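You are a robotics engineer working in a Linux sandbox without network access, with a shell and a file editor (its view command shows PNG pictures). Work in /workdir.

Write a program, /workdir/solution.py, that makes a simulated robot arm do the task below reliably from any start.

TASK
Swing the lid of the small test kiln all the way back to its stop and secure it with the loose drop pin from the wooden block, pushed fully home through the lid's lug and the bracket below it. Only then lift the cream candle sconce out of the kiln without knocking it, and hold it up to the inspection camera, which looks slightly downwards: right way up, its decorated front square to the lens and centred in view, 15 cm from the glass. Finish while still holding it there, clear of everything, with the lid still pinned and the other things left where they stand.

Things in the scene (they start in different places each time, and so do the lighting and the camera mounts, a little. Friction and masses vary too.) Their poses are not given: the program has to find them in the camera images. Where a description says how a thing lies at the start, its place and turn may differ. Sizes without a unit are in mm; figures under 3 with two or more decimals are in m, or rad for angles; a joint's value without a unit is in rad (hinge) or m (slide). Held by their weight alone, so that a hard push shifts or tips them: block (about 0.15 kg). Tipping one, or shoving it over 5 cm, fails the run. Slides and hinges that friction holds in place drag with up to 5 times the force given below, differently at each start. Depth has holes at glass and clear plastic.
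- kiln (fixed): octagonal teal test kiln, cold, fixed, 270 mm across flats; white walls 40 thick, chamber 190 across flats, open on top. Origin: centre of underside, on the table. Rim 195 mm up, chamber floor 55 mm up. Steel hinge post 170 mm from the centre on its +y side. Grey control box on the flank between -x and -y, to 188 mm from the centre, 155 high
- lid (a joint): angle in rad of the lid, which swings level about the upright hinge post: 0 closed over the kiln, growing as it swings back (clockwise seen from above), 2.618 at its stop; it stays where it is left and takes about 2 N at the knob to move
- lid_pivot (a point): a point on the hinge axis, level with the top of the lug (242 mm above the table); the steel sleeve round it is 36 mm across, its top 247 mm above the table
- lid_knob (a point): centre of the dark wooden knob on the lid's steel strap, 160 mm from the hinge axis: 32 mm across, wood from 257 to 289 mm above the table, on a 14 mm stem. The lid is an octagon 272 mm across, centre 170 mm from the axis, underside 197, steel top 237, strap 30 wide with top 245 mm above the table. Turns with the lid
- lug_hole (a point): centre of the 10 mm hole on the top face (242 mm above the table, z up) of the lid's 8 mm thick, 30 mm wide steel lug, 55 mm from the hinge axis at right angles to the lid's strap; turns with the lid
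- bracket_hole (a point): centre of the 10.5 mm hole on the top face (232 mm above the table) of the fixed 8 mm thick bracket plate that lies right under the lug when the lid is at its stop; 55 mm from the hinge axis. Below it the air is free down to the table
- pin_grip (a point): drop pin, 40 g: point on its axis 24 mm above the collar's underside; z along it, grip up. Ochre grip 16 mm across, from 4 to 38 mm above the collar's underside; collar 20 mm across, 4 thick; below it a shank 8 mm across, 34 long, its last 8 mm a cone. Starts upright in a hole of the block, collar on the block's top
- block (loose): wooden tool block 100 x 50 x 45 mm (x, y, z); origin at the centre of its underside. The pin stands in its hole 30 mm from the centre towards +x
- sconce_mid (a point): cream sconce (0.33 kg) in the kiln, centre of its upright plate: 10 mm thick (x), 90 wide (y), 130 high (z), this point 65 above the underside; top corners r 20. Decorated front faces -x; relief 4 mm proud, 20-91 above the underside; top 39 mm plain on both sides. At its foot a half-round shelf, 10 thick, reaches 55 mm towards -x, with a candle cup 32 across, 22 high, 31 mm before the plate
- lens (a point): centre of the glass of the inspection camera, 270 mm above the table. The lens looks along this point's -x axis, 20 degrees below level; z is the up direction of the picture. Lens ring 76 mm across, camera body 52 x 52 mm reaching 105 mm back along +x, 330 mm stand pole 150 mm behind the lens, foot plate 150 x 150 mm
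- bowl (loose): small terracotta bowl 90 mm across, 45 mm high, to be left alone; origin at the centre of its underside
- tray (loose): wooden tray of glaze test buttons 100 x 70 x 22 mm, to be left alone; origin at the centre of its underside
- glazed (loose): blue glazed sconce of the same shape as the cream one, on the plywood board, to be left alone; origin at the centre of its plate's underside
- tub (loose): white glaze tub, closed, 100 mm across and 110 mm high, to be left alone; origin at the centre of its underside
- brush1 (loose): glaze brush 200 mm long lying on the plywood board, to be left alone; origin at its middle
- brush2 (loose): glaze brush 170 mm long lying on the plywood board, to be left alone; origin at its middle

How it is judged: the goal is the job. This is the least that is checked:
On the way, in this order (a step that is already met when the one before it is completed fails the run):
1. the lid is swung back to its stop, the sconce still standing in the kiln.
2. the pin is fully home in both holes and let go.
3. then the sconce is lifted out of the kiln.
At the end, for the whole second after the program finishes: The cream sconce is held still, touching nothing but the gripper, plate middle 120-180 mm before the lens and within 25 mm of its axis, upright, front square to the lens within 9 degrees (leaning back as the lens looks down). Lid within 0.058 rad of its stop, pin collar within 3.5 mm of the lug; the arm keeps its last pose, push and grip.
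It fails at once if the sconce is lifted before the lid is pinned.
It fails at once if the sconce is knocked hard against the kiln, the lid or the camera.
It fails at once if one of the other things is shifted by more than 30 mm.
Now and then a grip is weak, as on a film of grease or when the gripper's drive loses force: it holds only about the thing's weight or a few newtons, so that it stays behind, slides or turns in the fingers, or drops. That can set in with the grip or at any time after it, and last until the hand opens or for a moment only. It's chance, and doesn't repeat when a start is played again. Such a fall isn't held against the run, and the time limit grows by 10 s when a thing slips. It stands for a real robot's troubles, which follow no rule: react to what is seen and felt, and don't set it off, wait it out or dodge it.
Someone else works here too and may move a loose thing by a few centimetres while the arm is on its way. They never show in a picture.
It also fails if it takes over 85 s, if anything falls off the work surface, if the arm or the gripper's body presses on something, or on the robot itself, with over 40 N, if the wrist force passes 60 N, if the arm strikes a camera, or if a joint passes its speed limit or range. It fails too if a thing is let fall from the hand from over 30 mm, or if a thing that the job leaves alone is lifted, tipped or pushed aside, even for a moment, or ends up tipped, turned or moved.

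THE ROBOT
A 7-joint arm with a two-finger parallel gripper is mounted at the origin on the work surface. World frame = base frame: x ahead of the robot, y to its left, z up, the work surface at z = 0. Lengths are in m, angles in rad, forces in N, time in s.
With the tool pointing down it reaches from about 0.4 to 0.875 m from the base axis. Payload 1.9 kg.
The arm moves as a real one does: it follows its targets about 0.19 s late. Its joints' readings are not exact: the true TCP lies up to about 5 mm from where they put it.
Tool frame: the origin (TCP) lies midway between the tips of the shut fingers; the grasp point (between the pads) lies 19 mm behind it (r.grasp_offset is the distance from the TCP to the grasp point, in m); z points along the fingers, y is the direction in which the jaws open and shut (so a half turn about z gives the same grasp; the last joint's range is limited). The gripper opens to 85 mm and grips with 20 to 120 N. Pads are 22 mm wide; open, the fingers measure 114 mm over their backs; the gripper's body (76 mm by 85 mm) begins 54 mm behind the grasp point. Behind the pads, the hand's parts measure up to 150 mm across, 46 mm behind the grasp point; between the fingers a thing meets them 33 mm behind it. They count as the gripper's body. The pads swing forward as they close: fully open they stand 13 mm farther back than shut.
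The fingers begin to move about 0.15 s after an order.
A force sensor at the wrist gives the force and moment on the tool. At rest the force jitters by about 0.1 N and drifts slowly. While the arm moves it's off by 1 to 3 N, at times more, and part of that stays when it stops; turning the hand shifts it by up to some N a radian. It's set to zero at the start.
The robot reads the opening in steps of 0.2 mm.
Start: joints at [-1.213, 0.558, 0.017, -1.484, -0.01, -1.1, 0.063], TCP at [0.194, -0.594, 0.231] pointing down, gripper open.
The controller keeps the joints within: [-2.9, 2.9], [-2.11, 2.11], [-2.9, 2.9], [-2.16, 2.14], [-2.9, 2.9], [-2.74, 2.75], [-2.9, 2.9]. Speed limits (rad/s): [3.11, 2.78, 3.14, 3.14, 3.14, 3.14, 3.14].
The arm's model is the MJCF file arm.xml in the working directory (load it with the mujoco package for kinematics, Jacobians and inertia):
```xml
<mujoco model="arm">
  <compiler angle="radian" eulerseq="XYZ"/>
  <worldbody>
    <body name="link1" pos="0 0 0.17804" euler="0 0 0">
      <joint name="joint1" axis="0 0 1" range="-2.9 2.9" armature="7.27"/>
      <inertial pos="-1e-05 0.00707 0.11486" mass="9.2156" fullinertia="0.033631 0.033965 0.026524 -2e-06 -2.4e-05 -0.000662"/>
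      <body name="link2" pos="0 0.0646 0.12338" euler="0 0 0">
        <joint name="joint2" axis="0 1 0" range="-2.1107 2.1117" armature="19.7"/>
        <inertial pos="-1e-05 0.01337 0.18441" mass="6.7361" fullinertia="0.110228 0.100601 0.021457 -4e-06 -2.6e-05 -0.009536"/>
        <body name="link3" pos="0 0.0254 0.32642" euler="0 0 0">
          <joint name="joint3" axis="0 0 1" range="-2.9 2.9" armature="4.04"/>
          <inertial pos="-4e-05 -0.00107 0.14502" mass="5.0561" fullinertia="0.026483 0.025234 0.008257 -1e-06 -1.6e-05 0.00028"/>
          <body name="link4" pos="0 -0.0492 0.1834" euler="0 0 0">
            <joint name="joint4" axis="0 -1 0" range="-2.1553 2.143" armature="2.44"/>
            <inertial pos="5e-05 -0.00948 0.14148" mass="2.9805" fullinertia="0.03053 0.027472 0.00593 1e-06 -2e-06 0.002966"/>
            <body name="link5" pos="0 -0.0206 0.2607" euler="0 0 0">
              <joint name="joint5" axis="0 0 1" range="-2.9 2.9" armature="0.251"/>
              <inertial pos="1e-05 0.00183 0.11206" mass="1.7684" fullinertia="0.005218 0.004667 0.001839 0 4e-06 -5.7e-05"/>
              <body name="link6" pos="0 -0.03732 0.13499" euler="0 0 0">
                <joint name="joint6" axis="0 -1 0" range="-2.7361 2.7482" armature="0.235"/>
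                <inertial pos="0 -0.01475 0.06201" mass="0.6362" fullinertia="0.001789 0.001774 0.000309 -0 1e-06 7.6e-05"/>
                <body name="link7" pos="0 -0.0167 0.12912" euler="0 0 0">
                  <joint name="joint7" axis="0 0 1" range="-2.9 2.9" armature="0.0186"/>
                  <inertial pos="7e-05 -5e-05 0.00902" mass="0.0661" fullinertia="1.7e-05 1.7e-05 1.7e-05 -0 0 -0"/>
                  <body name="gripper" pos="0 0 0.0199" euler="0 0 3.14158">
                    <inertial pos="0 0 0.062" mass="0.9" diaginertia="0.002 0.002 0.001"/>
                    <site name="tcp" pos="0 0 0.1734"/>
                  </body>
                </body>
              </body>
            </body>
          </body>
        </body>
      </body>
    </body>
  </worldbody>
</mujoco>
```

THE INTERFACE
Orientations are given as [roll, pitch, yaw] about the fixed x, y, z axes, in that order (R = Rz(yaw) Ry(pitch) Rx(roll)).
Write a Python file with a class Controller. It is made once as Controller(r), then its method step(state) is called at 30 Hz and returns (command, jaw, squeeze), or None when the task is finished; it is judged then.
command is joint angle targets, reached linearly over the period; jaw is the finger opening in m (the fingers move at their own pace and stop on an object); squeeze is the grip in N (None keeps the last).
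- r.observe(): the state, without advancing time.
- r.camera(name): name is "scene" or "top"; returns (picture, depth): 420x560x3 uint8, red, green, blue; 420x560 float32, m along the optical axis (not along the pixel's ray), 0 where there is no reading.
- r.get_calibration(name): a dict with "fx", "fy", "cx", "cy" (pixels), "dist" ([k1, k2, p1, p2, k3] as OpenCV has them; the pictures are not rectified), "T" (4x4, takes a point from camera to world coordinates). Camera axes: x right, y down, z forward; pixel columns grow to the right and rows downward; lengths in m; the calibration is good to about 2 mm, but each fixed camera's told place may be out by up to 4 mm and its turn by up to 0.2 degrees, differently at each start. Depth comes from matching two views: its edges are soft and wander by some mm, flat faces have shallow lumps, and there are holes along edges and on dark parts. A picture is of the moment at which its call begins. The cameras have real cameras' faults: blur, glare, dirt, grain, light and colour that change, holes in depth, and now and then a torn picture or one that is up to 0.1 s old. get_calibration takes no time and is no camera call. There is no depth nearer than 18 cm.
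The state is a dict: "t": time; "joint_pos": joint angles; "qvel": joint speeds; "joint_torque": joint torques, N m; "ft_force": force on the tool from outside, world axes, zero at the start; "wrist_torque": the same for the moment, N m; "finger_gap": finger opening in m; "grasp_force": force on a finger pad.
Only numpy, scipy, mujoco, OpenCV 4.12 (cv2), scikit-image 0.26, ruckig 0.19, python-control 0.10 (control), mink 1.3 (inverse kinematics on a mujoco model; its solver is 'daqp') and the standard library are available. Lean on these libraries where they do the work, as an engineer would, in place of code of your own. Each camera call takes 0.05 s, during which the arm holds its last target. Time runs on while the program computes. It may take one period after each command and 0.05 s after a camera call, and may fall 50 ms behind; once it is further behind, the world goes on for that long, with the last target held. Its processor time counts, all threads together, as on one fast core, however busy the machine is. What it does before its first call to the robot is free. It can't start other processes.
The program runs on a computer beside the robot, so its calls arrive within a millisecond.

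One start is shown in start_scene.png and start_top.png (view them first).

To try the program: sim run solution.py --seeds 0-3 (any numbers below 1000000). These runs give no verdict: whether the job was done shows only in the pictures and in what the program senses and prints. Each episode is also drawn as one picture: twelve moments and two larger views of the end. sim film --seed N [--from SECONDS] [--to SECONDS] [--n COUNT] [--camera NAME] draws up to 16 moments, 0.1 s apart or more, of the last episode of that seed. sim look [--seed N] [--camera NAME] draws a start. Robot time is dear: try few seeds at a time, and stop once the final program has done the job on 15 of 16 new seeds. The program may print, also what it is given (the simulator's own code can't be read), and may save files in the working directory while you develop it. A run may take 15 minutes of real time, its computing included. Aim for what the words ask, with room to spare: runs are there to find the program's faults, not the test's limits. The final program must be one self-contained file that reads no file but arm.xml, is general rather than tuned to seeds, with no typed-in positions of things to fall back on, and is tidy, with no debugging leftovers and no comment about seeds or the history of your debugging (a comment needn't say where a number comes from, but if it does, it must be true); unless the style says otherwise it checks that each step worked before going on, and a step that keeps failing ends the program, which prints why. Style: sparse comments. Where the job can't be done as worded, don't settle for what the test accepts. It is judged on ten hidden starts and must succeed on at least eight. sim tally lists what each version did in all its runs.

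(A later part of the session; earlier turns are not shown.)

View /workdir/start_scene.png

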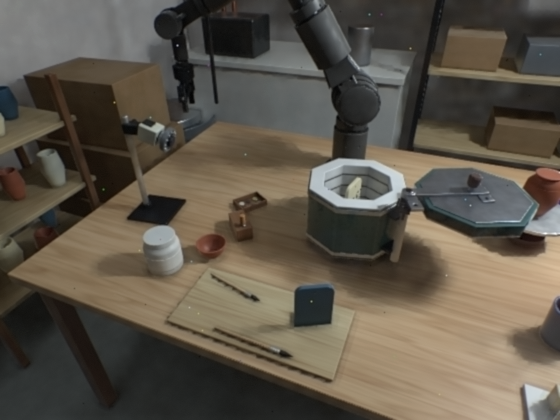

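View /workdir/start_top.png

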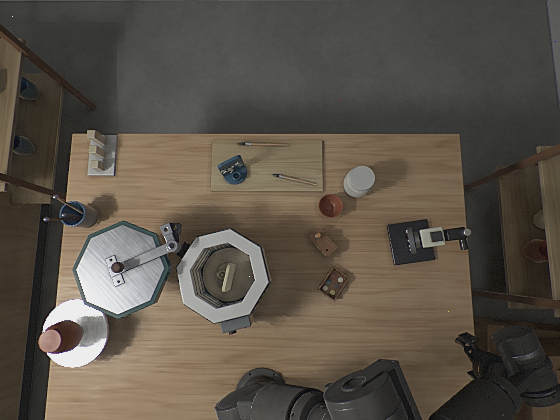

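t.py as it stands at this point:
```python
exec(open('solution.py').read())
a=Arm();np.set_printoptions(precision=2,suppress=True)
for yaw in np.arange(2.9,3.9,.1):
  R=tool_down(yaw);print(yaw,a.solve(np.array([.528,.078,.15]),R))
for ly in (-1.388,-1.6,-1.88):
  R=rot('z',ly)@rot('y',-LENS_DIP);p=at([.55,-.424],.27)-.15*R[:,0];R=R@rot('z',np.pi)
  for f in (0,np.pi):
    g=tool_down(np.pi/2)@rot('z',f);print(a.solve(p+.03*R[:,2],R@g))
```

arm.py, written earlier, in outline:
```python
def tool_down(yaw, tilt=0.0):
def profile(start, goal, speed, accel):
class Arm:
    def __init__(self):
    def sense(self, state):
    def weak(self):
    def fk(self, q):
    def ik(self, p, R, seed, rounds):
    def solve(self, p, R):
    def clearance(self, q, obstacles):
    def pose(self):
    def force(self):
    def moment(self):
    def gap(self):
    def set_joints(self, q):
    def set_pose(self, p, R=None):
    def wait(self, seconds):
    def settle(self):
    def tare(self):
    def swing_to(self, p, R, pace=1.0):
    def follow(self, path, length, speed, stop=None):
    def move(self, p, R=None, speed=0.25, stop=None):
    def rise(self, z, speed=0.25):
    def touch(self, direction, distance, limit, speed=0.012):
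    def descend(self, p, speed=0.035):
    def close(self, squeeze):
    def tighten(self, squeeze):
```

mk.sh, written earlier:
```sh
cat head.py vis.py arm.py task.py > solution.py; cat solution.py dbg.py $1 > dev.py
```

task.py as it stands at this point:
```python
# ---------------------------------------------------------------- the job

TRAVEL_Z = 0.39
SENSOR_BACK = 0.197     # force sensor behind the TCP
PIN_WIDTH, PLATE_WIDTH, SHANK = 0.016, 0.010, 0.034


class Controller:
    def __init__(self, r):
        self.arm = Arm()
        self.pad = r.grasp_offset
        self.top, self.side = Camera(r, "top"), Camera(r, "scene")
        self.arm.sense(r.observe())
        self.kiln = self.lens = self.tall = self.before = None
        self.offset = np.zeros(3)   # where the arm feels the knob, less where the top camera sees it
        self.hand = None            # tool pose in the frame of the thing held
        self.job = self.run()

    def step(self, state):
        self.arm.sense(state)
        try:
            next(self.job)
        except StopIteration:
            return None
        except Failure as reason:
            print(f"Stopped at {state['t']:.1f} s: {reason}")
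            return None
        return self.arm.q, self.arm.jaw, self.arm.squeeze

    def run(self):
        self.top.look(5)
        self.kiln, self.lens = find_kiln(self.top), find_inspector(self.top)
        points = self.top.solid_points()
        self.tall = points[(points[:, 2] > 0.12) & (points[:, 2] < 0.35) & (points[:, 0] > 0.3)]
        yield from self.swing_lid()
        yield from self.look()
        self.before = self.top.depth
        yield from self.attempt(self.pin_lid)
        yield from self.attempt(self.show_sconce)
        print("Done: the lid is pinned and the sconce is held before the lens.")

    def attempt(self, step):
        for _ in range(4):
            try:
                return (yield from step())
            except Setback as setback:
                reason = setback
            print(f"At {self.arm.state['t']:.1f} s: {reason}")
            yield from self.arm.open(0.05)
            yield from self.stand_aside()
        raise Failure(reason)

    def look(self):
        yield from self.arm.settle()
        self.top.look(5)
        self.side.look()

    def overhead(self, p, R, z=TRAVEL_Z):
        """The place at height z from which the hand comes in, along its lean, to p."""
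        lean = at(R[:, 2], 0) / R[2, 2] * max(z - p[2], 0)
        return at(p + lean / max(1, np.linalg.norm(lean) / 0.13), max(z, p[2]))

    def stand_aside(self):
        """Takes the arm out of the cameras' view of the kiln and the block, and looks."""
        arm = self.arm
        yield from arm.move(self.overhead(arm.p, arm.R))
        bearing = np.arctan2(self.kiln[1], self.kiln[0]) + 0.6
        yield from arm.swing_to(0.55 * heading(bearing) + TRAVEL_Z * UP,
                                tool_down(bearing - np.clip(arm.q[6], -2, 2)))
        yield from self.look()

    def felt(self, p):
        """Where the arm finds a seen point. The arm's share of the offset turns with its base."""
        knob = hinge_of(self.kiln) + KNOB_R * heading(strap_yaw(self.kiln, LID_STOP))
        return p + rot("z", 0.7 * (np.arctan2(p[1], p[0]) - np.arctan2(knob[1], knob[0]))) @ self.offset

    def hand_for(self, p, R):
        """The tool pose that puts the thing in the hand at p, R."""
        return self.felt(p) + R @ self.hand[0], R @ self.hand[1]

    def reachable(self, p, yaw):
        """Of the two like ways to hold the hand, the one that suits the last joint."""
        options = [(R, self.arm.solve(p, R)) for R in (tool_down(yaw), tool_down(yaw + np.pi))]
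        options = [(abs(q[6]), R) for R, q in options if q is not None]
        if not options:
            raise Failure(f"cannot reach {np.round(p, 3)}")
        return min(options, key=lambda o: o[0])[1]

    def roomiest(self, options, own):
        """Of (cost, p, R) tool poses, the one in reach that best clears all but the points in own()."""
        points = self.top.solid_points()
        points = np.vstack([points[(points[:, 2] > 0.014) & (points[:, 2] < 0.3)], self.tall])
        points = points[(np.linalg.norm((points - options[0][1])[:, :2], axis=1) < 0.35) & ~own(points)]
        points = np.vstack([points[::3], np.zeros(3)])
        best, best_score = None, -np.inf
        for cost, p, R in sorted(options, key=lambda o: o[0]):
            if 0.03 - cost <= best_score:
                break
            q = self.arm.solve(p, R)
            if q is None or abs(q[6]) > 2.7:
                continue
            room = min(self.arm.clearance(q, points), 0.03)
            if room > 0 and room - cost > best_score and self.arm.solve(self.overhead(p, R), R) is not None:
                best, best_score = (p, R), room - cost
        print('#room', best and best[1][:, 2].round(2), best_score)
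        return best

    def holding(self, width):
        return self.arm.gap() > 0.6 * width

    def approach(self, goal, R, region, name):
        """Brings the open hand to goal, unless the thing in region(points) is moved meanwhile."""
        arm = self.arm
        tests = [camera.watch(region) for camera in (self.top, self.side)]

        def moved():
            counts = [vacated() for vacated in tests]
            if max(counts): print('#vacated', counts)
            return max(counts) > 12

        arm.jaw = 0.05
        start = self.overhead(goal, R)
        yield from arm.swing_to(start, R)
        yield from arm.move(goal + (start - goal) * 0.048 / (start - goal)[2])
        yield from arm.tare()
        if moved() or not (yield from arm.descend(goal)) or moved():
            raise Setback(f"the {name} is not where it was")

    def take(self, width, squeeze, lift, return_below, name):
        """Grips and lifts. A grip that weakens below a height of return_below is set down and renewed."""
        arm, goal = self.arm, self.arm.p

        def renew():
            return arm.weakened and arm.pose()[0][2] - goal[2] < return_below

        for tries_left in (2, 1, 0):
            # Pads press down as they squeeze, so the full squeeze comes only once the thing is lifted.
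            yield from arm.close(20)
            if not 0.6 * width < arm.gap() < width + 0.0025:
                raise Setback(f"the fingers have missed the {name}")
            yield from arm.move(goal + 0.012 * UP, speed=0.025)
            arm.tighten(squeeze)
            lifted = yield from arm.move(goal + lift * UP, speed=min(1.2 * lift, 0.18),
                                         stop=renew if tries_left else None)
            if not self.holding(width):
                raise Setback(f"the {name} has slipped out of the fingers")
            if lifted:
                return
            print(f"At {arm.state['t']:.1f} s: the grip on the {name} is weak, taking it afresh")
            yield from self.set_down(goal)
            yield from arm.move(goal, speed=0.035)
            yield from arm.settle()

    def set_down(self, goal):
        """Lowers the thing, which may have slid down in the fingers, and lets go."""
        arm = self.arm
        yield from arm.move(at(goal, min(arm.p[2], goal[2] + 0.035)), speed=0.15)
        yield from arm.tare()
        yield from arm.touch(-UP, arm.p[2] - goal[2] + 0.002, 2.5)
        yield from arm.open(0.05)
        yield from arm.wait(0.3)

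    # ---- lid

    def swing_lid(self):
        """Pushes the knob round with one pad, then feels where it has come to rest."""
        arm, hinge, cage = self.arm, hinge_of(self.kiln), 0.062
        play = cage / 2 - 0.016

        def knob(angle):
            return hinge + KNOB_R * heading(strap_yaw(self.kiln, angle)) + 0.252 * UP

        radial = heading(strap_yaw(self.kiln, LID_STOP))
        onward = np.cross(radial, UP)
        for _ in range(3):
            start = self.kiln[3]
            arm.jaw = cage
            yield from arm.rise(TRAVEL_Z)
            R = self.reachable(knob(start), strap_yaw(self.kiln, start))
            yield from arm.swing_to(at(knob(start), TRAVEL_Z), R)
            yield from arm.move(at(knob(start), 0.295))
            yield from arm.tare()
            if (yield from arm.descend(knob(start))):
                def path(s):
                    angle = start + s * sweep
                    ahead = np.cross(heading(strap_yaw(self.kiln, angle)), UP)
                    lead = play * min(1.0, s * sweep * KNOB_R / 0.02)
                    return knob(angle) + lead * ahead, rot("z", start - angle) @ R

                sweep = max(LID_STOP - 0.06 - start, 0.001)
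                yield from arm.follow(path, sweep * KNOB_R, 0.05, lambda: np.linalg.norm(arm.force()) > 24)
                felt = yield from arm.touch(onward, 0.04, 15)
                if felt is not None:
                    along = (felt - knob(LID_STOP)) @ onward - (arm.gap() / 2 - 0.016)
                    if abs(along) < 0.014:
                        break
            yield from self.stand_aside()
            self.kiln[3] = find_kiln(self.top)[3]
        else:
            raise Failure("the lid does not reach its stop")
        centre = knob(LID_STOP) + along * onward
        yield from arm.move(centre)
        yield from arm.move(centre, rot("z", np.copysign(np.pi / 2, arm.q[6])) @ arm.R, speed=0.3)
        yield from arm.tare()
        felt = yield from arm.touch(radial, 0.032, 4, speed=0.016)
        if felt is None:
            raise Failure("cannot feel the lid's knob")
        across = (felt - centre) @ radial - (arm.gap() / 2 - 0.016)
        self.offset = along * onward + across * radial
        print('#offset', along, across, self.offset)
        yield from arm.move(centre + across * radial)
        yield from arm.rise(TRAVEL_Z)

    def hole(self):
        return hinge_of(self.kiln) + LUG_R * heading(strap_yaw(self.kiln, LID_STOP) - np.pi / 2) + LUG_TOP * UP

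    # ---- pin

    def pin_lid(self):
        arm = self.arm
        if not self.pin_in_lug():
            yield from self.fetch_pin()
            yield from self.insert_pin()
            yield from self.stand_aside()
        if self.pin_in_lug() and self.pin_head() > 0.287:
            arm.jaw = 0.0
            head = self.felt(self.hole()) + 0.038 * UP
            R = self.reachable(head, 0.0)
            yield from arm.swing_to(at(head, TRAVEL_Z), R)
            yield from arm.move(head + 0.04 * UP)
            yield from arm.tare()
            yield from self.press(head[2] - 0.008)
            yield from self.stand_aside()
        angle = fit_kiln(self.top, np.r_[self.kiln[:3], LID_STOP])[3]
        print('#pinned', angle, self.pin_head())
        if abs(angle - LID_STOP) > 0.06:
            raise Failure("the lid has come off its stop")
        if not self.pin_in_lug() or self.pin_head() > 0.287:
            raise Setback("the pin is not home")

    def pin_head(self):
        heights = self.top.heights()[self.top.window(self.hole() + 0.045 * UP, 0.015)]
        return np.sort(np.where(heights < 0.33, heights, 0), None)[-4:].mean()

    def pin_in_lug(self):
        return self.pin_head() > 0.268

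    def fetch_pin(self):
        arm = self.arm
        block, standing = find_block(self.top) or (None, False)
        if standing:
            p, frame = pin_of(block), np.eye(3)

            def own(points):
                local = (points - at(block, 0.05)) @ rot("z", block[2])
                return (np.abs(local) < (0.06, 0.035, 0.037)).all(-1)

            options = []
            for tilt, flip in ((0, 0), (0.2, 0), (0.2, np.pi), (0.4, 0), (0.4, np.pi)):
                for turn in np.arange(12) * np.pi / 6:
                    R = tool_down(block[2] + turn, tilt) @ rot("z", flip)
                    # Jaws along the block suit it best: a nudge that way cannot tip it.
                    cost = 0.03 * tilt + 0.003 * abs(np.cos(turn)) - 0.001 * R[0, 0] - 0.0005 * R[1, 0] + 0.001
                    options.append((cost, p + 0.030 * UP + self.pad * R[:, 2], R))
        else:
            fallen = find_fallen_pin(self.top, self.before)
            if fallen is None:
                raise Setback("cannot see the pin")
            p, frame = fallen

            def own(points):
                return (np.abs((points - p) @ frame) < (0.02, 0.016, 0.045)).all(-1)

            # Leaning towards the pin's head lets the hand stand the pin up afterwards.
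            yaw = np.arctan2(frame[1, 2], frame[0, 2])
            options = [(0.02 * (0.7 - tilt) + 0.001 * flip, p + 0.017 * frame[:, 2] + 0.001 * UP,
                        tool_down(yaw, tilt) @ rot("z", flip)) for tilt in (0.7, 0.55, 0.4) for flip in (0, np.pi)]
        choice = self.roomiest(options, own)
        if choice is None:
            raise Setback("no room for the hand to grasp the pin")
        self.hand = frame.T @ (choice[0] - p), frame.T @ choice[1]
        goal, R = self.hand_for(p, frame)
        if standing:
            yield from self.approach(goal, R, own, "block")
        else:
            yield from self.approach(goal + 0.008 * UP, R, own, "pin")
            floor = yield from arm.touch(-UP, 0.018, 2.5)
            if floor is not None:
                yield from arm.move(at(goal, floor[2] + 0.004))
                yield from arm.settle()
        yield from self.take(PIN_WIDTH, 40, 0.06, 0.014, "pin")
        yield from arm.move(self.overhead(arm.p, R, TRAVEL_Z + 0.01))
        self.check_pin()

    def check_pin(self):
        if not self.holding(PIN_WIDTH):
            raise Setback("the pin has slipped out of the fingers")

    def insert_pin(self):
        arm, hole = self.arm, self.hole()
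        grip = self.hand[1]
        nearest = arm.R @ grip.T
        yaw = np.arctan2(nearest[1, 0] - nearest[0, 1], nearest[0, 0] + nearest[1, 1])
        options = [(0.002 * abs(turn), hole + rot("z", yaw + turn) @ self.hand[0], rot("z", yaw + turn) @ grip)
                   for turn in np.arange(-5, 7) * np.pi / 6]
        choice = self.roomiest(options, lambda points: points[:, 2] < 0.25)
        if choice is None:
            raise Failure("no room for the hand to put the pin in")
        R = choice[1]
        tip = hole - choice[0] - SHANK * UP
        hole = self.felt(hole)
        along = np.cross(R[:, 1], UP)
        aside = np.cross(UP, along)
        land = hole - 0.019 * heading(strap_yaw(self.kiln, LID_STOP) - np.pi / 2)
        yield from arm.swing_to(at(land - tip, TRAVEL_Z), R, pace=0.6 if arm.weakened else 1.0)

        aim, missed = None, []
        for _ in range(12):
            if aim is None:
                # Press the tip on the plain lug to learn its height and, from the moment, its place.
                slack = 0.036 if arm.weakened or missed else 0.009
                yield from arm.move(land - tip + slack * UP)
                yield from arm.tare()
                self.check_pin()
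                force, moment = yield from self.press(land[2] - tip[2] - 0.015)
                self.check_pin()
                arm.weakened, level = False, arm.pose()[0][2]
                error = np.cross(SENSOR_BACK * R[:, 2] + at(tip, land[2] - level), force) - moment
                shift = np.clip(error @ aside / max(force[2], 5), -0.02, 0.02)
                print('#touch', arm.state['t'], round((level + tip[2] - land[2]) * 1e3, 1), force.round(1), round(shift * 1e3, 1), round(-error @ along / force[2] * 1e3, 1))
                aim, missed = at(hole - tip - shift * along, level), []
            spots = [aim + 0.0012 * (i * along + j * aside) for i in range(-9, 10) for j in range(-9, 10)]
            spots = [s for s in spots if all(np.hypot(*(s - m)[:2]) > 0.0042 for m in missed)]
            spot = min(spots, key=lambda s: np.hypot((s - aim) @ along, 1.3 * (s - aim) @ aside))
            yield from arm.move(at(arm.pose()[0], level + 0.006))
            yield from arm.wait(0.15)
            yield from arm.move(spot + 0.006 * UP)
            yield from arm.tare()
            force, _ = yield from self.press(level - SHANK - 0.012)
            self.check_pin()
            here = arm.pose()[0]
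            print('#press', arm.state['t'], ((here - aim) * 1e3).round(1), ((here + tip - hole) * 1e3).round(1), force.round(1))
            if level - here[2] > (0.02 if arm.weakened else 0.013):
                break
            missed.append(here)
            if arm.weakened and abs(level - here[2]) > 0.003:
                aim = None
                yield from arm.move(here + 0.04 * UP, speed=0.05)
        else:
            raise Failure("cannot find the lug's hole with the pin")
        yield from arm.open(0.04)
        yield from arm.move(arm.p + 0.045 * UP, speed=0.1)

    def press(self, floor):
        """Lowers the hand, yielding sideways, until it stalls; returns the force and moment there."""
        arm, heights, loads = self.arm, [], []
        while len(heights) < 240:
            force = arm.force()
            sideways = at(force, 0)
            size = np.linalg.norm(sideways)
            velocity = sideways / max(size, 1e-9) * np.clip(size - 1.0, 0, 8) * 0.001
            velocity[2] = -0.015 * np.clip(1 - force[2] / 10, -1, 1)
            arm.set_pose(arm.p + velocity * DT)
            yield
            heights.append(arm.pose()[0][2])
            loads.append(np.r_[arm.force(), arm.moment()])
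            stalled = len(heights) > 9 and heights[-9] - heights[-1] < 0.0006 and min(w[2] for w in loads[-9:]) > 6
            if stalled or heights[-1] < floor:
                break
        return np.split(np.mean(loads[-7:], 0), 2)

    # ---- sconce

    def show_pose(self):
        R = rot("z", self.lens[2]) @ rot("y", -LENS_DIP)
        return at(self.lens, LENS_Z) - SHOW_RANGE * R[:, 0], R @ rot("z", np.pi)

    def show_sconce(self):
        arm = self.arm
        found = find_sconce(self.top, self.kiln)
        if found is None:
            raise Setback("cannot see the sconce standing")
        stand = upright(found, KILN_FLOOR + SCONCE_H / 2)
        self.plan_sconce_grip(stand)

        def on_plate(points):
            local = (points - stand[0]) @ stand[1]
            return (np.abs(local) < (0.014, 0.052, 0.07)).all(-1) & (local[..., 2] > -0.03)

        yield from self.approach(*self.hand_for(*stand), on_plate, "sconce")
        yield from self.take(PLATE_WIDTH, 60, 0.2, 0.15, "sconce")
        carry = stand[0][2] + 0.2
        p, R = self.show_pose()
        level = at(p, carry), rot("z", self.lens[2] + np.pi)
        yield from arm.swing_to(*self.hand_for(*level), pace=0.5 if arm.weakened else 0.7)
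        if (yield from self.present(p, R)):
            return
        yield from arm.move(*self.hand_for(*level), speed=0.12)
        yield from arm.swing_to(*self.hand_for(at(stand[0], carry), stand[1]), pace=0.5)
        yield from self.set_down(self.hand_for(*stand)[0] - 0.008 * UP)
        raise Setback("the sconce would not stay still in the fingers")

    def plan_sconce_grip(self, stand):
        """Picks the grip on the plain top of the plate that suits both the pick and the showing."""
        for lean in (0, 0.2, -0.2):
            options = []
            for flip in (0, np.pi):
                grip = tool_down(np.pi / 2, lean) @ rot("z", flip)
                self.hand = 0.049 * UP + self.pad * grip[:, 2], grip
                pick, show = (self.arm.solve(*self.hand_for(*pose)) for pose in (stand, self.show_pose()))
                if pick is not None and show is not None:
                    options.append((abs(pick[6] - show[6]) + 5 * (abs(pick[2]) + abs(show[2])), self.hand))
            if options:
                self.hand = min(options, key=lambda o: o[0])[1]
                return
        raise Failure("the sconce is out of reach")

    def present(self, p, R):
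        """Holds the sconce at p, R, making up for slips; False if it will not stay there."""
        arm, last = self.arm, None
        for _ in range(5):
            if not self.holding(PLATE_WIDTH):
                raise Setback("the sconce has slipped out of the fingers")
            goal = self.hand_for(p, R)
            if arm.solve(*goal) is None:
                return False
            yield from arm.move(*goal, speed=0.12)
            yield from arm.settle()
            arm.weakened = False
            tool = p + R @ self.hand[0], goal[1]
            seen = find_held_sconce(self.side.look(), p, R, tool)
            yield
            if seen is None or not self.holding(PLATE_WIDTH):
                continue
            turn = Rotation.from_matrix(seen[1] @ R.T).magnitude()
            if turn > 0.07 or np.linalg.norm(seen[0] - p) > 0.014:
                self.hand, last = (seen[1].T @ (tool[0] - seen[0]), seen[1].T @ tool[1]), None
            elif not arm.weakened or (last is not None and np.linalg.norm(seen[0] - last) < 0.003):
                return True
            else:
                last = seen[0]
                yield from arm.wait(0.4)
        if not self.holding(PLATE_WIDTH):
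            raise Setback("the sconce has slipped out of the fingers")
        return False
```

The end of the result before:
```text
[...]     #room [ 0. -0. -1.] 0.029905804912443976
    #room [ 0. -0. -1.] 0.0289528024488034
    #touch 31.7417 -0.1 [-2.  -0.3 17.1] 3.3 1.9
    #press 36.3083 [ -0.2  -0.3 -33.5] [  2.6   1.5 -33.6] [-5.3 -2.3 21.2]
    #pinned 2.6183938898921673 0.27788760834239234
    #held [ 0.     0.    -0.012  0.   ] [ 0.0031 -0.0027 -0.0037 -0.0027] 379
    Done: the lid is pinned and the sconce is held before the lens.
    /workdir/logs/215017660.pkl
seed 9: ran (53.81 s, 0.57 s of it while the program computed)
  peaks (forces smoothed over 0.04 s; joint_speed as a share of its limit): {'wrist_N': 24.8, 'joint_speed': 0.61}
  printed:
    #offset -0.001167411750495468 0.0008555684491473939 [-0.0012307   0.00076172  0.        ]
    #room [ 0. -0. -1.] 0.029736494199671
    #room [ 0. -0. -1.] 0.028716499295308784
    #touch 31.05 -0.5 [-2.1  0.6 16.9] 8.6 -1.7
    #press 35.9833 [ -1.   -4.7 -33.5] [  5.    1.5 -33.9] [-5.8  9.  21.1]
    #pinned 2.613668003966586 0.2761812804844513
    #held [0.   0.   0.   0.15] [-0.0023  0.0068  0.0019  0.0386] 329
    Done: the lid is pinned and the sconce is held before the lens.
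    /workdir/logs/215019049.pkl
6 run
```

```bash
cd /workdir; cat > t.py <<'E'
import pickle,glob,numpy as np
np.set_printoptions(precision=1,suppress=True)
for f in sorted(glob.glob('logs/*')):
    L=pickle.load(open(f,'rb'))[0];i0=[i for i,l in enumerate(L) if l[1].endswith('press')][0];i1=i0
    while L[i1][1].endswith('press'):i1+=1
    W=np.array([np.r_[l[4],l[7]] for l in L[i0:i1]]);c=np.argmax(W[:,2]>1.5)
    def est(w): return ((w[3:]-np.cross([0,0,-.242],w[:3]))[:2]/w[2]*1e3)
    A=np.c_[W[c-8:,2],np.ones(len(W)-c+8)]
    print(f,est(W[-7:].mean(0)),est(W[-7:].mean(0)-W[max(c-14,0):c-1].mean(0)),est(np.linalg.lstsq(A,W[c-8:])[0][0]),W[:c-1].mean(0)[:3].round(2)*10)
E
python t.py
python - <<'E'
s=open('/workdir/task.py').read()
s=s.replace("points[:, 2] < 0.25)","points[:, 2] < 0.258)")
s=s.replace('''            arm.weakened = False
            tool =''','''            doubt, arm.weakened = doubt or arm.weakened, False
            tool =''').replace("arm, last = self.arm, None","arm, last, doubt = self.arm, None, False").replace("self.side.look(), p, R, tool","self.side.look(5), p, R, tool")
s=s.replace("if turn > 0.07 or np.linalg.norm(seen[0] - p) > 0.014:","if turn > (0.07 if doubt else 0.11) or np.linalg.norm(seen[0] - p) > 0.016:")
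open('/workdir/task.py','w').write(s)
E
cat > inj_drop.py <<'E'

_D=Controller
class Controller(_D):
    def __init__(s,r):
        super().__init__(r); g=np.random.default_rng(); s.dl=[g.uniform(1.5,3.5),g.uniform(1.3,4.5)]; s.t0=[None,None]; print('inject',s.dl)
    def step(s,st):
        out=super().step(st)
        if out is None: return out
        ph=s.log[-1][1]
        for k,n in enumerate(('pin_lid','show_sconce')):
            if n in ph:
                if s.t0[k] is None and 'take/move' in ph: s.t0[k]=st['t']
                if s.t0[k] and 0<st['t']-s.t0[k]-s.dl[k]<.2: out=(out[0],.021,out[2])
        return out
E
sh mk.sh inj_drop.py; rm logs/*; sim run dev.py --seeds 10-13 | grep -v '#offset'
```

```text
logs/214961143.pkl [ 0.7 -3.4] [-4.2 -0.5] [-4.3 -1.2] [-1.3 -1.8 -0.2]
logs/214961920.pkl [1.4 1.4] [ 1.5 -1.4] [ 1.6 -1.6] [ 1.1 -0.1  2.1]
logs/214964064.pkl [-37.  -57.7] [-41.1 -56.2] [-38.9 -58. ] [-0.6 -1.2  0.1]
logs/214964510.pkl [-2.3  0.5] [ 0.3 -0.3] [2.1 0.4] [1.3 1.3 0.7]
logs/215017660.pkl [-3.6  2.4] [-5.2  5.4] [-7.4  5.1] [-1.5 -0.5  0.5]
logs/215019049.pkl [-4.6  8.1] [-7.9  3.1] [-7.5  5.2] [ 2.8 -1.4 -0.2]
seed 10: stopped at 85.00 s: out of time (85.0 s, 0.59 s of it while the program computed)
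  peaks (forces smoothed over 0.04 s; joint_speed as a share of its limit): {'wrist_N': 20.52, 'joint_speed': 0.61}
  printed:
    inject [1.6702683455777283, 2.086957233174936]
    #room [ 0. -0. -1.] 0.029974553857342753
    At 26.4 s: the pin has slipped out of the fingers
    #room [ 0. -0. -1.] 0.029984102609651276
    #room [ 0. -0. -1.] 0.03
    #touch 42.325 -0.1 [-2.4  0.3 17.1] 5.4 0.3
    #press 44.7583 [ 1.5  0.3 -0.9] [ 4.6  4.7 -1. ] [-1.  -0.  14.7]
    #press 49.2917 [ -1.5  -2.3 -33.4] [  1.6   2.1 -33.5] [-3.3 -1.1 16.4]
    #pinned 2.613576475515811 0.2782660814506724
    At 64.5 s: the sconce has slipped out of the fingers
    At 74.2 s: the sconce is not where it was
    At 82.6 s: the sconce is not where it was
seed 11: ran (63.59 s, 0.61 s of it while the program computed)
  peaks (forces smoothed over 0.04 s; joint_speed as a share of its limit): {'wrist_N': 24.53, 'joint_speed': 0.61}
  printed:
    inject [1.8253584247714363, 2.969664805278624]
    #room [ 0. -0. -1.] 0.02751819920245739
    At 23.6 s: the grip on the pin is weak, taking it afresh
    #room [ 0. -0. -1.] 0.03
    #touch 33.475 -0.2 [-2.   0.1 16.3] 2.8 4.1
    #press 35.9083 [ 1.4  0.8 -0.8] [ 3.8  2.2 -1. ] [-1.  -0.4 16.9]
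    #press 40.5083 [ -2.5  -2.4 -33.5] [ -0.1  -1.  -33.7] [-4.7 -0.5 20.9]
    #pinned 2.618478756025469 0.27766396344610017
    At 54.6 s: the sconce has slipped out of the fingers
    At 58.1 s: cannot see the sconce standing
    At 59.3 s: cannot see the sconce standing
    At 60.6 s: cannot see the sconce standing
    Stopped at 61.8 s: cannot see the sconce standing
    /workdir/logs/215151142.pkl
seed 12: ran (68.97 s, 0.62 s of it while the program computed)
  peaks (forces smoothed over 0.04 s; joint_speed as a share of its limit): {'wrist_N': 24.97, 'joint_speed': 0.61}
  printed:
    inject [1.6238700610349666, 2.9641094842981044]
    #room [ 0. -0. -1.] 0.0295730197123174
    At 26.3 s: the pin has slipped out of the fingers
    #room [ 0. -0. -1.] 0.029555598140642986
    #room [ 0. -0. -1.] 0.03
    #touch 42.525 -0.4 [-3.  -0.2 17.5] 2.6 5.2
    #press 47.0917 [  0.    0.  -33.5] [  0.2   2.6 -33.8] [-5.3 -0.8 22.8]
    #pinned 2.618382964251002 0.27895082987361175
    At 60.3 s: the sconce has slipped out of the fingers
    At 63.4 s: cannot see the sconce standing
    At 64.7 s: cannot see the sconce standing
    At 65.9 s: cannot see the sconce standing
    Stopped at 67.2 s: cannot see the sconce standing
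    /workdir/logs/215164130.pkl
seed 13: ran (80.98 s, 0.68 s of it while the program computed)
  peaks (forces smoothed over 0.04 s; joint_speed as a share of its limit): {'wrist_N': 20.32, 'joint_speed': 0.61}
  printed:
    inject [2.0355928232915677, 2.0139557265106127]
    #room [ 0. -0. -1.] 0.02969882076188533
    At 26.5 s: the pin has slipped out of the fingers
    #room [ 0. -0. -1.] 0.029701640497066875
    #room [ 0. -0. -1.] 0.03
    #touch 44.2917 -0.3 [-2.7 -0.4 17.6] 0.3 0.4
    #press 48.825 [  0.6   0.5 -33.4] [  0.7   0.8 -33.7] [-3.7 -1.8 16.5]
    #pinned 2.6162297396273386 0.27952907059508114
    At 63.5 s: the sconce has slipped out of the fingers
    #vacated [np.int64(0), np.int64(4)]
    #held [0. 0. 0. 0.] [-0.0032  0.0014 -0.0012  0.0045] 397
    Done: the lid is pinned and the sconce is held before the lens.
    /workdir/logs/215173102.pkl
seed 10 drawn, picture: /workdir/pics/film_31_10.png
seed 11 drawn, picture: /workdir/pics/film_31_11.png
seed 12 drawn, picture: /workdir/pics/film_31_12.png
seed 13 drawn, picture: /workdir/pics/film_31_13.png
4 run
```

View /workdir/pics/film_31_10.png

View /workdir/pics/film_31_11.png

View /workdir/pics/film_31_12.png

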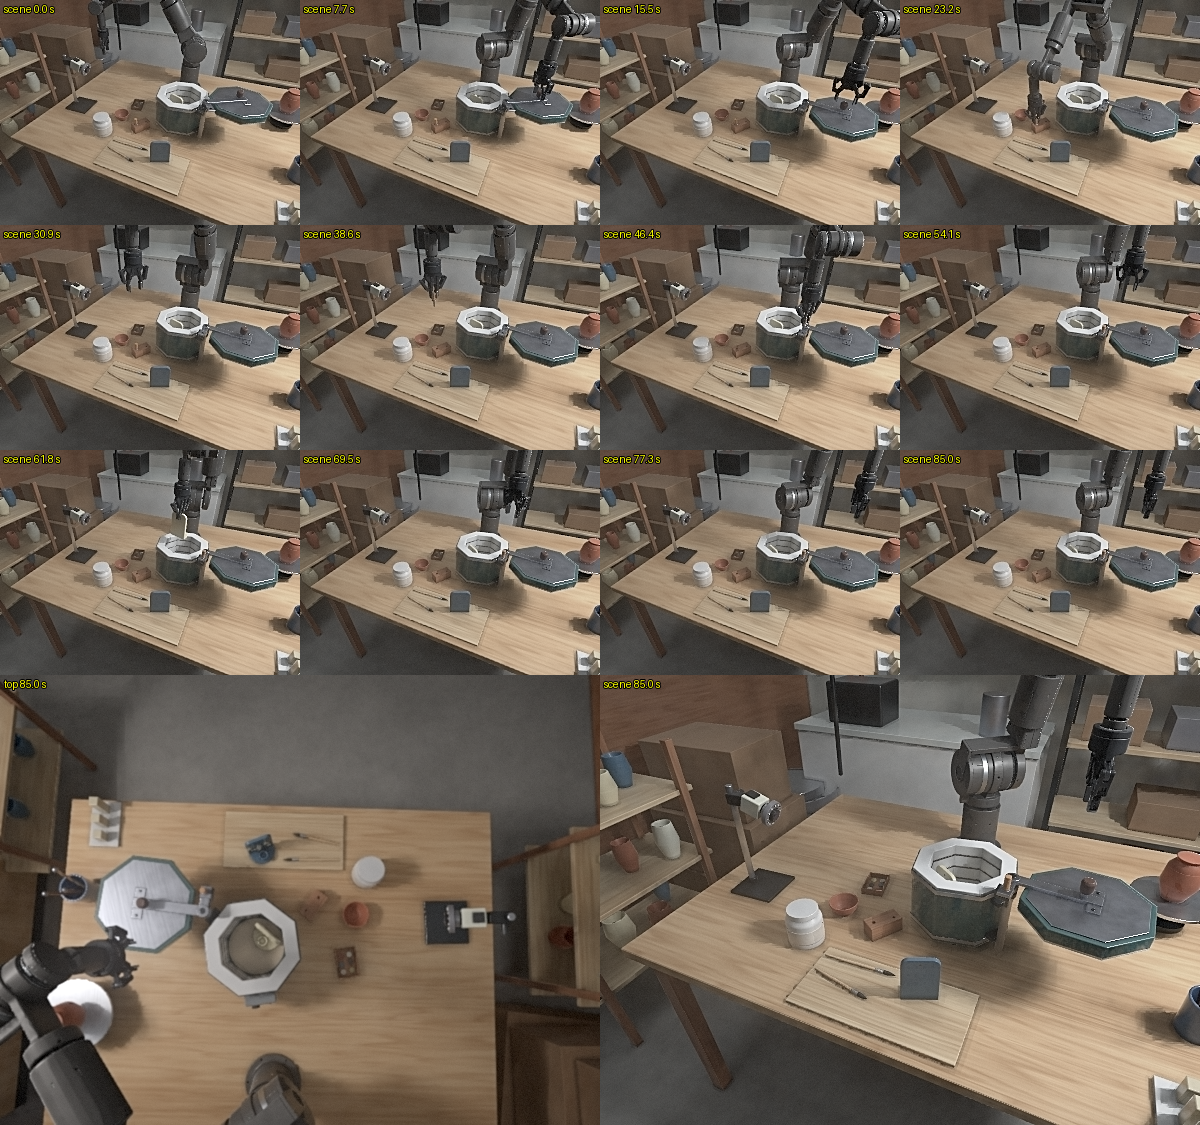

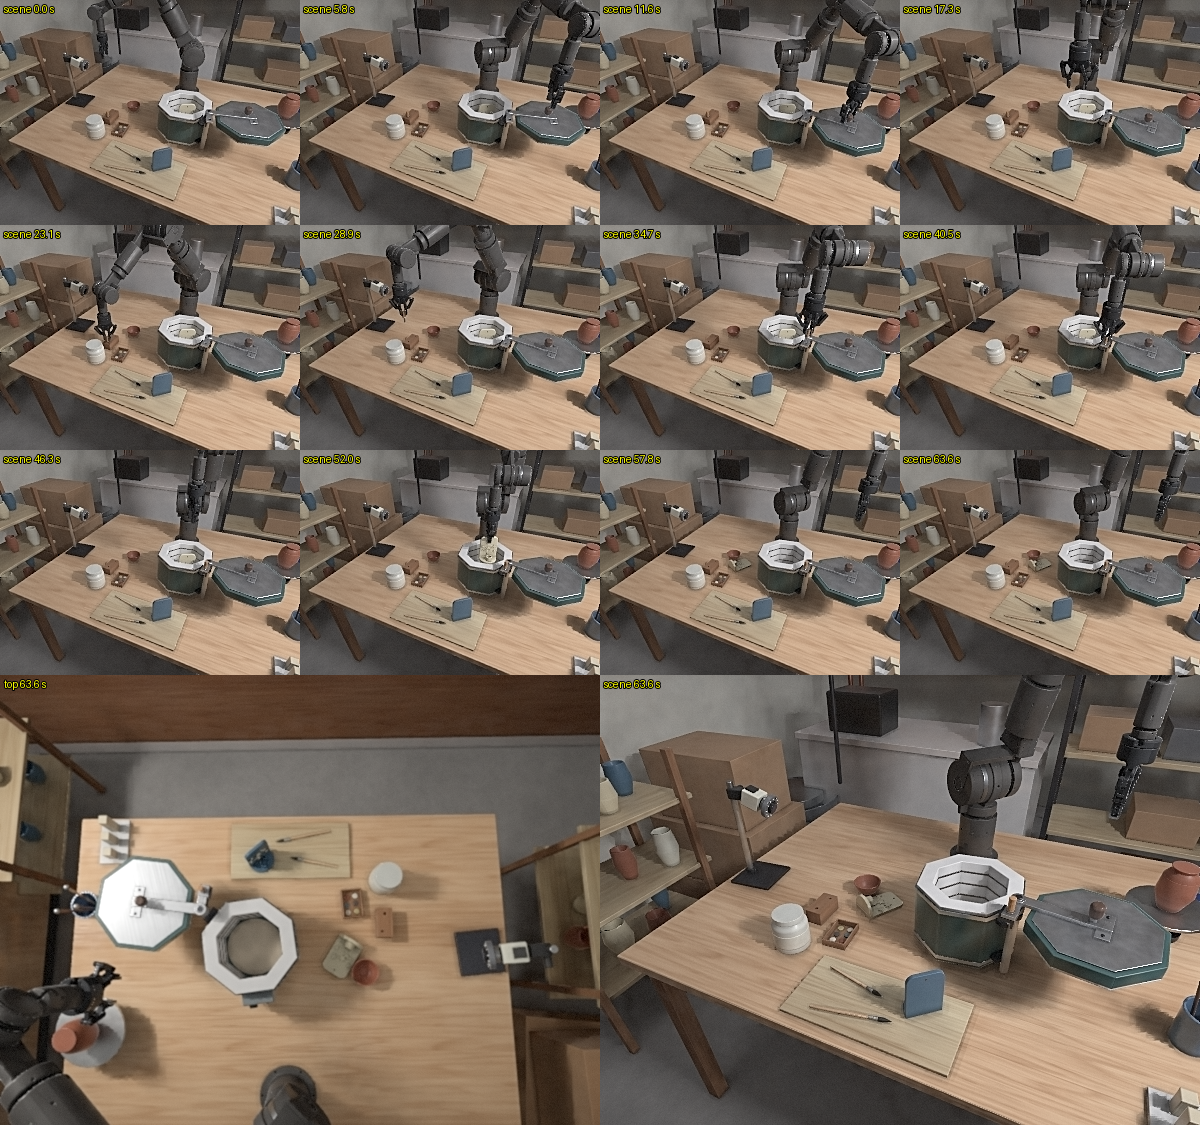

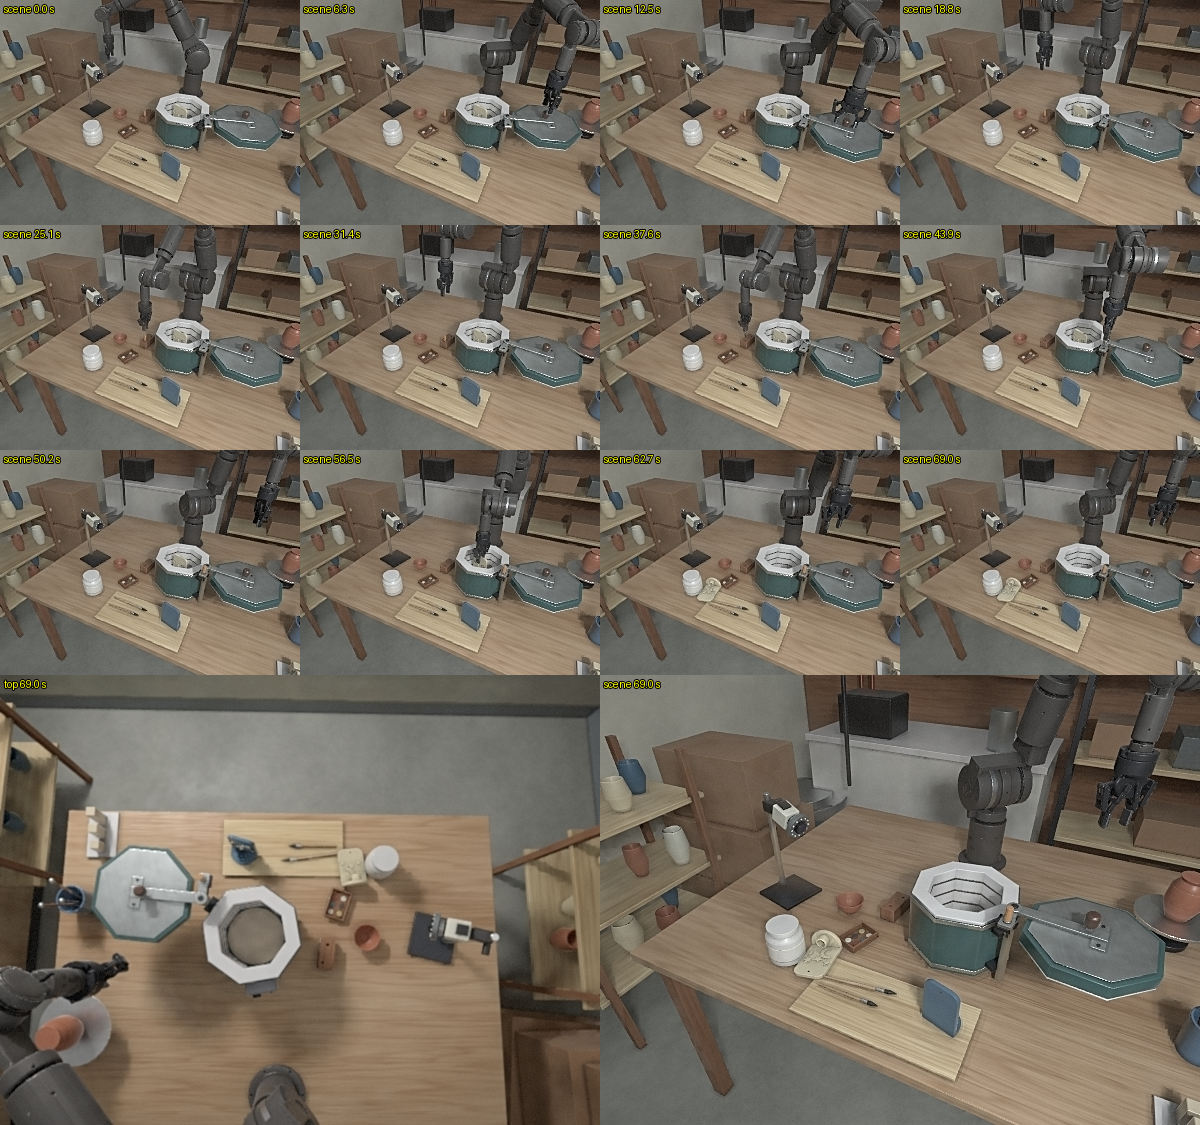

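```bash
cd /workdir; python - <<'E'
s=open('task.py').read()
i=s.index("        hole = self.felt(hole)\n");j=s.index("    def press(self")
s=s[:i]+'''        over = self.felt(hole) - tip
        yield from arm.swing_to(at(over, TRAVEL_Z), R, pace=0.6 if arm.weakened else 1.0)
        yield from self.seek_hole(over, tip, unsure or arm.weakened)
        yield from arm.open(0.04)
        yield from arm.move(arm.p + 0.045 * UP, speed=0.1)

    def tap(self, spot, tip, clear, depth):
        """Presses down from above spot. Returns the TCP there and the tip's felt offset along the pads."""
        arm = self.arm
        if arm.pose()[0][2] < spot[2] + clear - 0.002:
            yield from arm.move(at(arm.pose()[0], spot[2] + clear), speed=0.06)
            yield from arm.wait(0.15)
        yield from arm.move(spot + clear * UP)
        yield from arm.tare()
        self.check_pin()
        force, moment = yield from self.press(spot[2] - depth)
        self.check_pin()
        here = arm.pose()[0]
        error = np.cross(SENSOR_BACK * arm.R[:, 2] + tip + (spot - here)[2] * UP, force) - moment
        shift = np.clip(error @ arm.R[:, 1] / max(force[2], 5), -0.02, 0.02)
        print('#tap', arm.state['t'], ((here - self.felt(self.hole()) + tip) * 1e3).round(1), force.round(1), round(shift * 1e3, 1), arm.weakened)
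        return here, shift

    def seek_hole(self, over, tip, unsure):
        """Taps the likeliest places for the hole until the pin goes in; over is the TCP's first guess."""
        arm = self.arm
        along, aside = np.cross(arm.R[:, 1], UP), arm.R[:, 1]
        a, b = np.mgrid[-28:29, -12:13] * 0.001
        inward = -0.019 * heading(strap_yaw(self.kiln, LID_STOP) - np.pi / 2)
        catch = (np.hypot(*np.mgrid[-3:4, -3:4]) < 3.2).astype(float)
        odds, level, clear = np.exp(-(a / 0.004) ** 2 - (b / 0.003) ** 2), over[2], 0.009
        for taps in range(12):
            if unsure:
                # The pin may have slid or turned in the fingers: measure it on the plain lug.
                here, shift = yield from self.tap(over + inward, tip, 0.036 + level - over[2], 0.015)
                odds = np.exp(-((a + 0.8 * shift) / 0.005) ** 2 - (b / 0.003) ** 2)
                level, clear, unsure, arm.weakened = here[2], 0.006, False, False
            best = np.argmax(ndimage.convolve(odds, catch))
            spot = at(over + a.flat[best] * along + b.flat[best] * aside, level)
            here, shift = yield from self.tap(spot, tip, clear, SHANK + 0.012)
            sunk = level - here[2]
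            if sunk > (0.02 if arm.weakened else 0.013):
                return
            unsure, clear = abs(sunk) > 0.004 and (arm.weakened or taps == 0), 0.006
            odds *= np.exp(-((a + shift) / (0.006 + 0.002 * taps)) ** 2)
            odds[np.hypot(a - (here - over) @ along, b - (here - over) @ aside) < 0.0032] *= 0.02
        raise Failure("cannot find the lug's hole with the pin")

'''+s[j:]
s=s.replace("def insert_pin(self):","def insert_pin(self, unsure):")
s=s.replace('''            yield from self.fetch_pin()
            yield from self.insert_pin()''','''            stood = yield from self.fetch_pin()
            yield from self.insert_pin(unsure=not stood)''')
s=s.replace('''TRAVEL_Z + 0.01))
        self.check_pin()
''','''TRAVEL_Z + 0.01))
        self.check_pin()
        return standing
''')
s=s.replace('''    def fetch_pin(self):
''','''    def fetch_pin(self):
        """Picks the pin up from the block, or from where it has fallen; returns whether it stood."""
''')
s=s.replace("def approach(self, goal, R, region, name):","def approach(self, goal, R, region, name, gap=0.05):").replace("arm.jaw = 0.05\n        start","arm.jaw = self.opening = gap\n        start")
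s=s.replace('''2.5)
        yield from arm.open(0.05)
        yield from arm.wait(0.3)''','''2.5)
        yield from arm.open(self.opening)
        yield from arm.wait(0.3)''').replace("            yield from self.arm.open(0.05)\n","            yield from self.arm.open(self.opening)\n")
s=s.replace("        self.job = self.run()","        self.opening = 0.05\n        self.job = self.run()")
s=s.replace('''        yield from self.approach(*self.hand_for(*stand), on_plate, "sconce")''','''        room = 0.095 - abs((stand[0] - at(self.kiln, 0)) @ stand[1][:, 0])
        yield from self.approach(*self.hand_for(*stand), on_plate, "sconce", np.clip(2 * room - 0.05, 0.022, 0.05))''')
s=s.replace("arm.descend(knob(start))","arm.descend(knob(start), 0.05)")
open('task.py','w').write(s)
s=open('dbg.py').read()
s=s.replace("        if out is None:","        w=a.weak()\n        if w!=getattr(s,'w',False): print('#weak',w,round(st['t'],1),round(st['grasp_force'],1),round(a.gap()*1e3,1),s.log[-1][1],round(s.log[-1][3][2],3))\n        s.w=w\n        if out is None:")
open('dbg.py','w').write(s)
E
sh mk.sh; rm logs/*; sim run dev.py --seeds 14-25 | grep -v 'drawn\|#offset\|printed\|#room .* 0.0[23]'
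```

```text
seed 14: ran (50.93 s, 0.42 s of it while the program computed)
  peaks (forces smoothed over 0.04 s; joint_speed as a share of its limit): {'wrist_N': 24.96, 'joint_speed': 0.61}
    #tap 33.125 [  0.5   0.2 -33.7] [-3.4 -1.9 21. ] -5.0 False
    #pinned 2.6246958615940708 0.2798218478116726
    #held [0. 0. 0. 0.] [-0.0058 -0.0005 -0.001   0.0358] 371
    Done: the lid is pinned and the sconce is held before the lens.
    /workdir/logs/215304961.pkl
seed 15: ran (50.78 s, 0.44 s of it while the program computed)
  peaks (forces smoothed over 0.04 s; joint_speed as a share of its limit): {'wrist_N': 23.09, 'joint_speed': 0.61}
    #tap 32.9 [ -0.1   1.1 -33.8] [-4.3 -1.  20.4] 4.2 False
    #pinned 2.62236004253706 0.27748540495413904
    #held [0. 0. 0. 0.] [-0.0021 -0.0017 -0.0046  0.0567] 399
    Done: the lid is pinned and the sconce is held before the lens.
    /workdir/logs/215305866.pkl
seed 16: ran (49.1 s, 0.43 s of it while the program computed)
  peaks (forces smoothed over 0.04 s; joint_speed as a share of its limit): {'wrist_N': 23.25, 'joint_speed': 0.61}
    #tap 32.9667 [  0.3  -0.6 -33.6] [-4.2 -3.3 21.1] -5.5 False
    #pinned 2.6186308948983688 0.27768749828340994
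    #held [0. 0. 0. 0.] [ 0.0025 -0.0023 -0.0015 -0.0279] 466
    Done: the lid is pinned and the sconce is held before the lens.
    /workdir/logs/215305232.pkl
seed 17: ran (49.06 s, 0.53 s of it while the program computed)
  peaks (forces smoothed over 0.04 s; joint_speed as a share of its limit): {'wrist_N': 21.14, 'joint_speed': 0.61}
    #tap 32.5583 [  0.8   0.5 -33.6] [-2.4 -1.8 15.2] -2.0 False
    #pinned 2.6102470695334636 0.2764943363585323
    #held [ 0.    0.    0.   -0.15] [-0.0074 -0.0041 -0.0003  0.0108] 420
    Done: the lid is pinned and the sconce is held before the lens.
    /workdir/logs/215305973.pkl
seed 18: ran (51.46 s, 0.64 s of it while the program computed)
  peaks (forces smoothed over 0.04 s; joint_speed as a share of its limit): {'wrist_N': 24.15, 'joint_speed': 0.61}
    #tap 33.0833 [  0.6   0.  -33.6] [-3.4 -1.3 20.4] -1.4 False
    #pinned 2.6182792266454067 0.276931908722306
    #held [0. 0. 0. 0.] [ 0.0051 -0.0177  0.0022  0.159 ] 203
    #held [0. 0. 0. 0.] [ 0.0019  0.0006 -0.0012  0.0307] 250
    Done: the lid is pinned and the sconce is held before the lens.
    /workdir/logs/215361409.pkl
seed 19: ran (49.32 s, 0.58 s of it while the program computed)
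  peaks (forces smoothed over 0.04 s; joint_speed as a share of its limit): {'wrist_N': 25.37, 'joint_speed': 0.61}
    #tap 32.9 [  0.1  -0.1 -33.8] [-5.6 -1.7 22.8] -0.8 False
    #pinned 2.617629168271639 0.2775461773774646
    #held [0. 0. 0. 0.] [-0.0015  0.0017 -0.0022 -0.0125] 384
    Done: the lid is pinned and the sconce is held before the lens.
    /workdir/logs/215357696.pkl
seed 20: ran (49.22 s, 0.55 s of it while the program computed)
  peaks (forces smoothed over 0.04 s; joint_speed as a share of its limit): {'wrist_N': 24.44, 'joint_speed': 0.61}
    #tap 32.3083 [  0.3  -3.2 -33.8] [-4.8 -1.8 22.4] -6.3 False
    #pinned 2.6206546660307923 0.2776441096067541
    #vacated [np.int64(0), np.int64(2)]
    #held [0. 0. 0. 0.] [-0.0055  0.0055 -0.0064  0.0086] 279
    Done: the lid is pinned and the sconce is held before the lens.
    /workdir/logs/215356378.pkl
seed 21: ran (50.73 s, 0.72 s of it while the program computed)
  peaks (forces smoothed over 0.04 s; joint_speed as a share of its limit): {'wrist_N': 23.59, 'joint_speed': 0.61}
    #tap 32.0917 [  0.    0.2 -33.9] [-5.  -0.8 21.5] -3.3 False
    #pinned 2.629432907055912 0.27977789221968113
    #held [0.   0.   0.   0.15] [-0.002   0.0034 -0.0006  0.0886] 200
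    Done: the lid is pinned and the sconce is held before the lens.
    /workdir/logs/215359688.pkl
seed 22: ran (55.98 s, 0.54 s of it while the program computed)
  peaks (forces smoothed over 0.04 s; joint_speed as a share of its limit): {'wrist_N': 21.4, 'joint_speed': 0.61}
    #weak True 24.4 15.8 15.4 attempt/pin_lid/fetch_pin/take/move/follow 0.056
    At 24.8 s: the grip on the pin is weak, taking it afresh
    #weak False 24.8 15.2 15.4 attempt/pin_lid/fetch_pin/take/set_down/move/follow 0.063
    #weak True 25.3 15.1 15.4 attempt/pin_lid/fetch_pin/take/set_down/tare 0.065
    #weak False 26.2 15.5 15.4 attempt/pin_lid/fetch_pin/take/set_down/open 0.056
    #tap 37.0333 [ -1.   -1.3 -35.2] [-4.  -1.2 19.3] -4.2 False
    #pinned 2.622638531044351 0.2784247239708702
    #held [0. 0. 0. 0.] [ 0.002  -0.0053  0.0005 -0.0038] 413
    Done: the lid is pinned and the sconce is held before the lens.
    /workdir/logs/215414799.pkl
seed 23: ran (52.74 s, 0.41 s of it while the program computed)
  peaks (forces smoothed over 0.04 s; joint_speed as a share of its limit): {'wrist_N': 26.69, 'joint_speed': 0.61}
    #weak True 23.1 9.5 15.6 attempt/pin_lid/fetch_pin/take/move/follow 0.056
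    At 23.6 s: the grip on the pin is weak, taking it afresh
    #weak False 23.6 2.4 15.8 attempt/pin_lid/fetch_pin/take/set_down/move/follow 0.063
    #weak True 24.1 3.2 15.8 attempt/pin_lid/fetch_pin/take/set_down/tare 0.065
    #weak False 25.0 3.1 15.8 attempt/pin_lid/fetch_pin/take/set_down/open 0.056
    #tap 35.8833 [ -0.5  -0.4 -35.3] [-4.7 -3.5 21.4] -6.1 False
    #pinned 2.6181525307517286 0.2796160998366124
    #vacated [np.int64(8), np.int64(0)]
    #held [0. 0. 0. 0.] [ 0.0041 -0.0031  0.0011  0.0367] 420
    Done: the lid is pinned and the sconce is held before the lens.
    /workdir/logs/215416369.pkl
seed 24: ran (49.13 s, 0.6 s of it while the program computed)
  peaks (forces smoothed over 0.04 s; joint_speed as a share of its limit): {'wrist_N': 19.12, 'joint_speed': 0.61}
    #tap 32.2833 [  0.6   0.7 -33.3] [-2.9 -1.5 17.1] -2.2 False
    #pinned 2.621523370577058 0.2779227735664565
    #held [0. 0. 0. 0.] [-0.0006 -0.0142 -0.0003  0.0968] 237
    Done: the lid is pinned and the sconce is held before the lens.
    /workdir/logs/215411827.pkl
seed 25: ran (50.38 s, 0.64 s of it while the program computed)
  peaks (forces smoothed over 0.04 s; joint_speed as a share of its limit): {'wrist_N': 20.46, 'joint_speed': 0.61}
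    #tap 33.5417 [  0.9  -0.  -33.4] [-2.8 -1.1 16.1] -2.9 False
    #pinned 2.6097562901650693 0.2784720713042003
    #held [0. 0. 0. 0.] [-0.0016 -0.0045 -0.0039  0.0648] 339
    Done: the lid is pinned and the sconce is held before the lens.
    /workdir/logs/215415474.pkl
12 run
```

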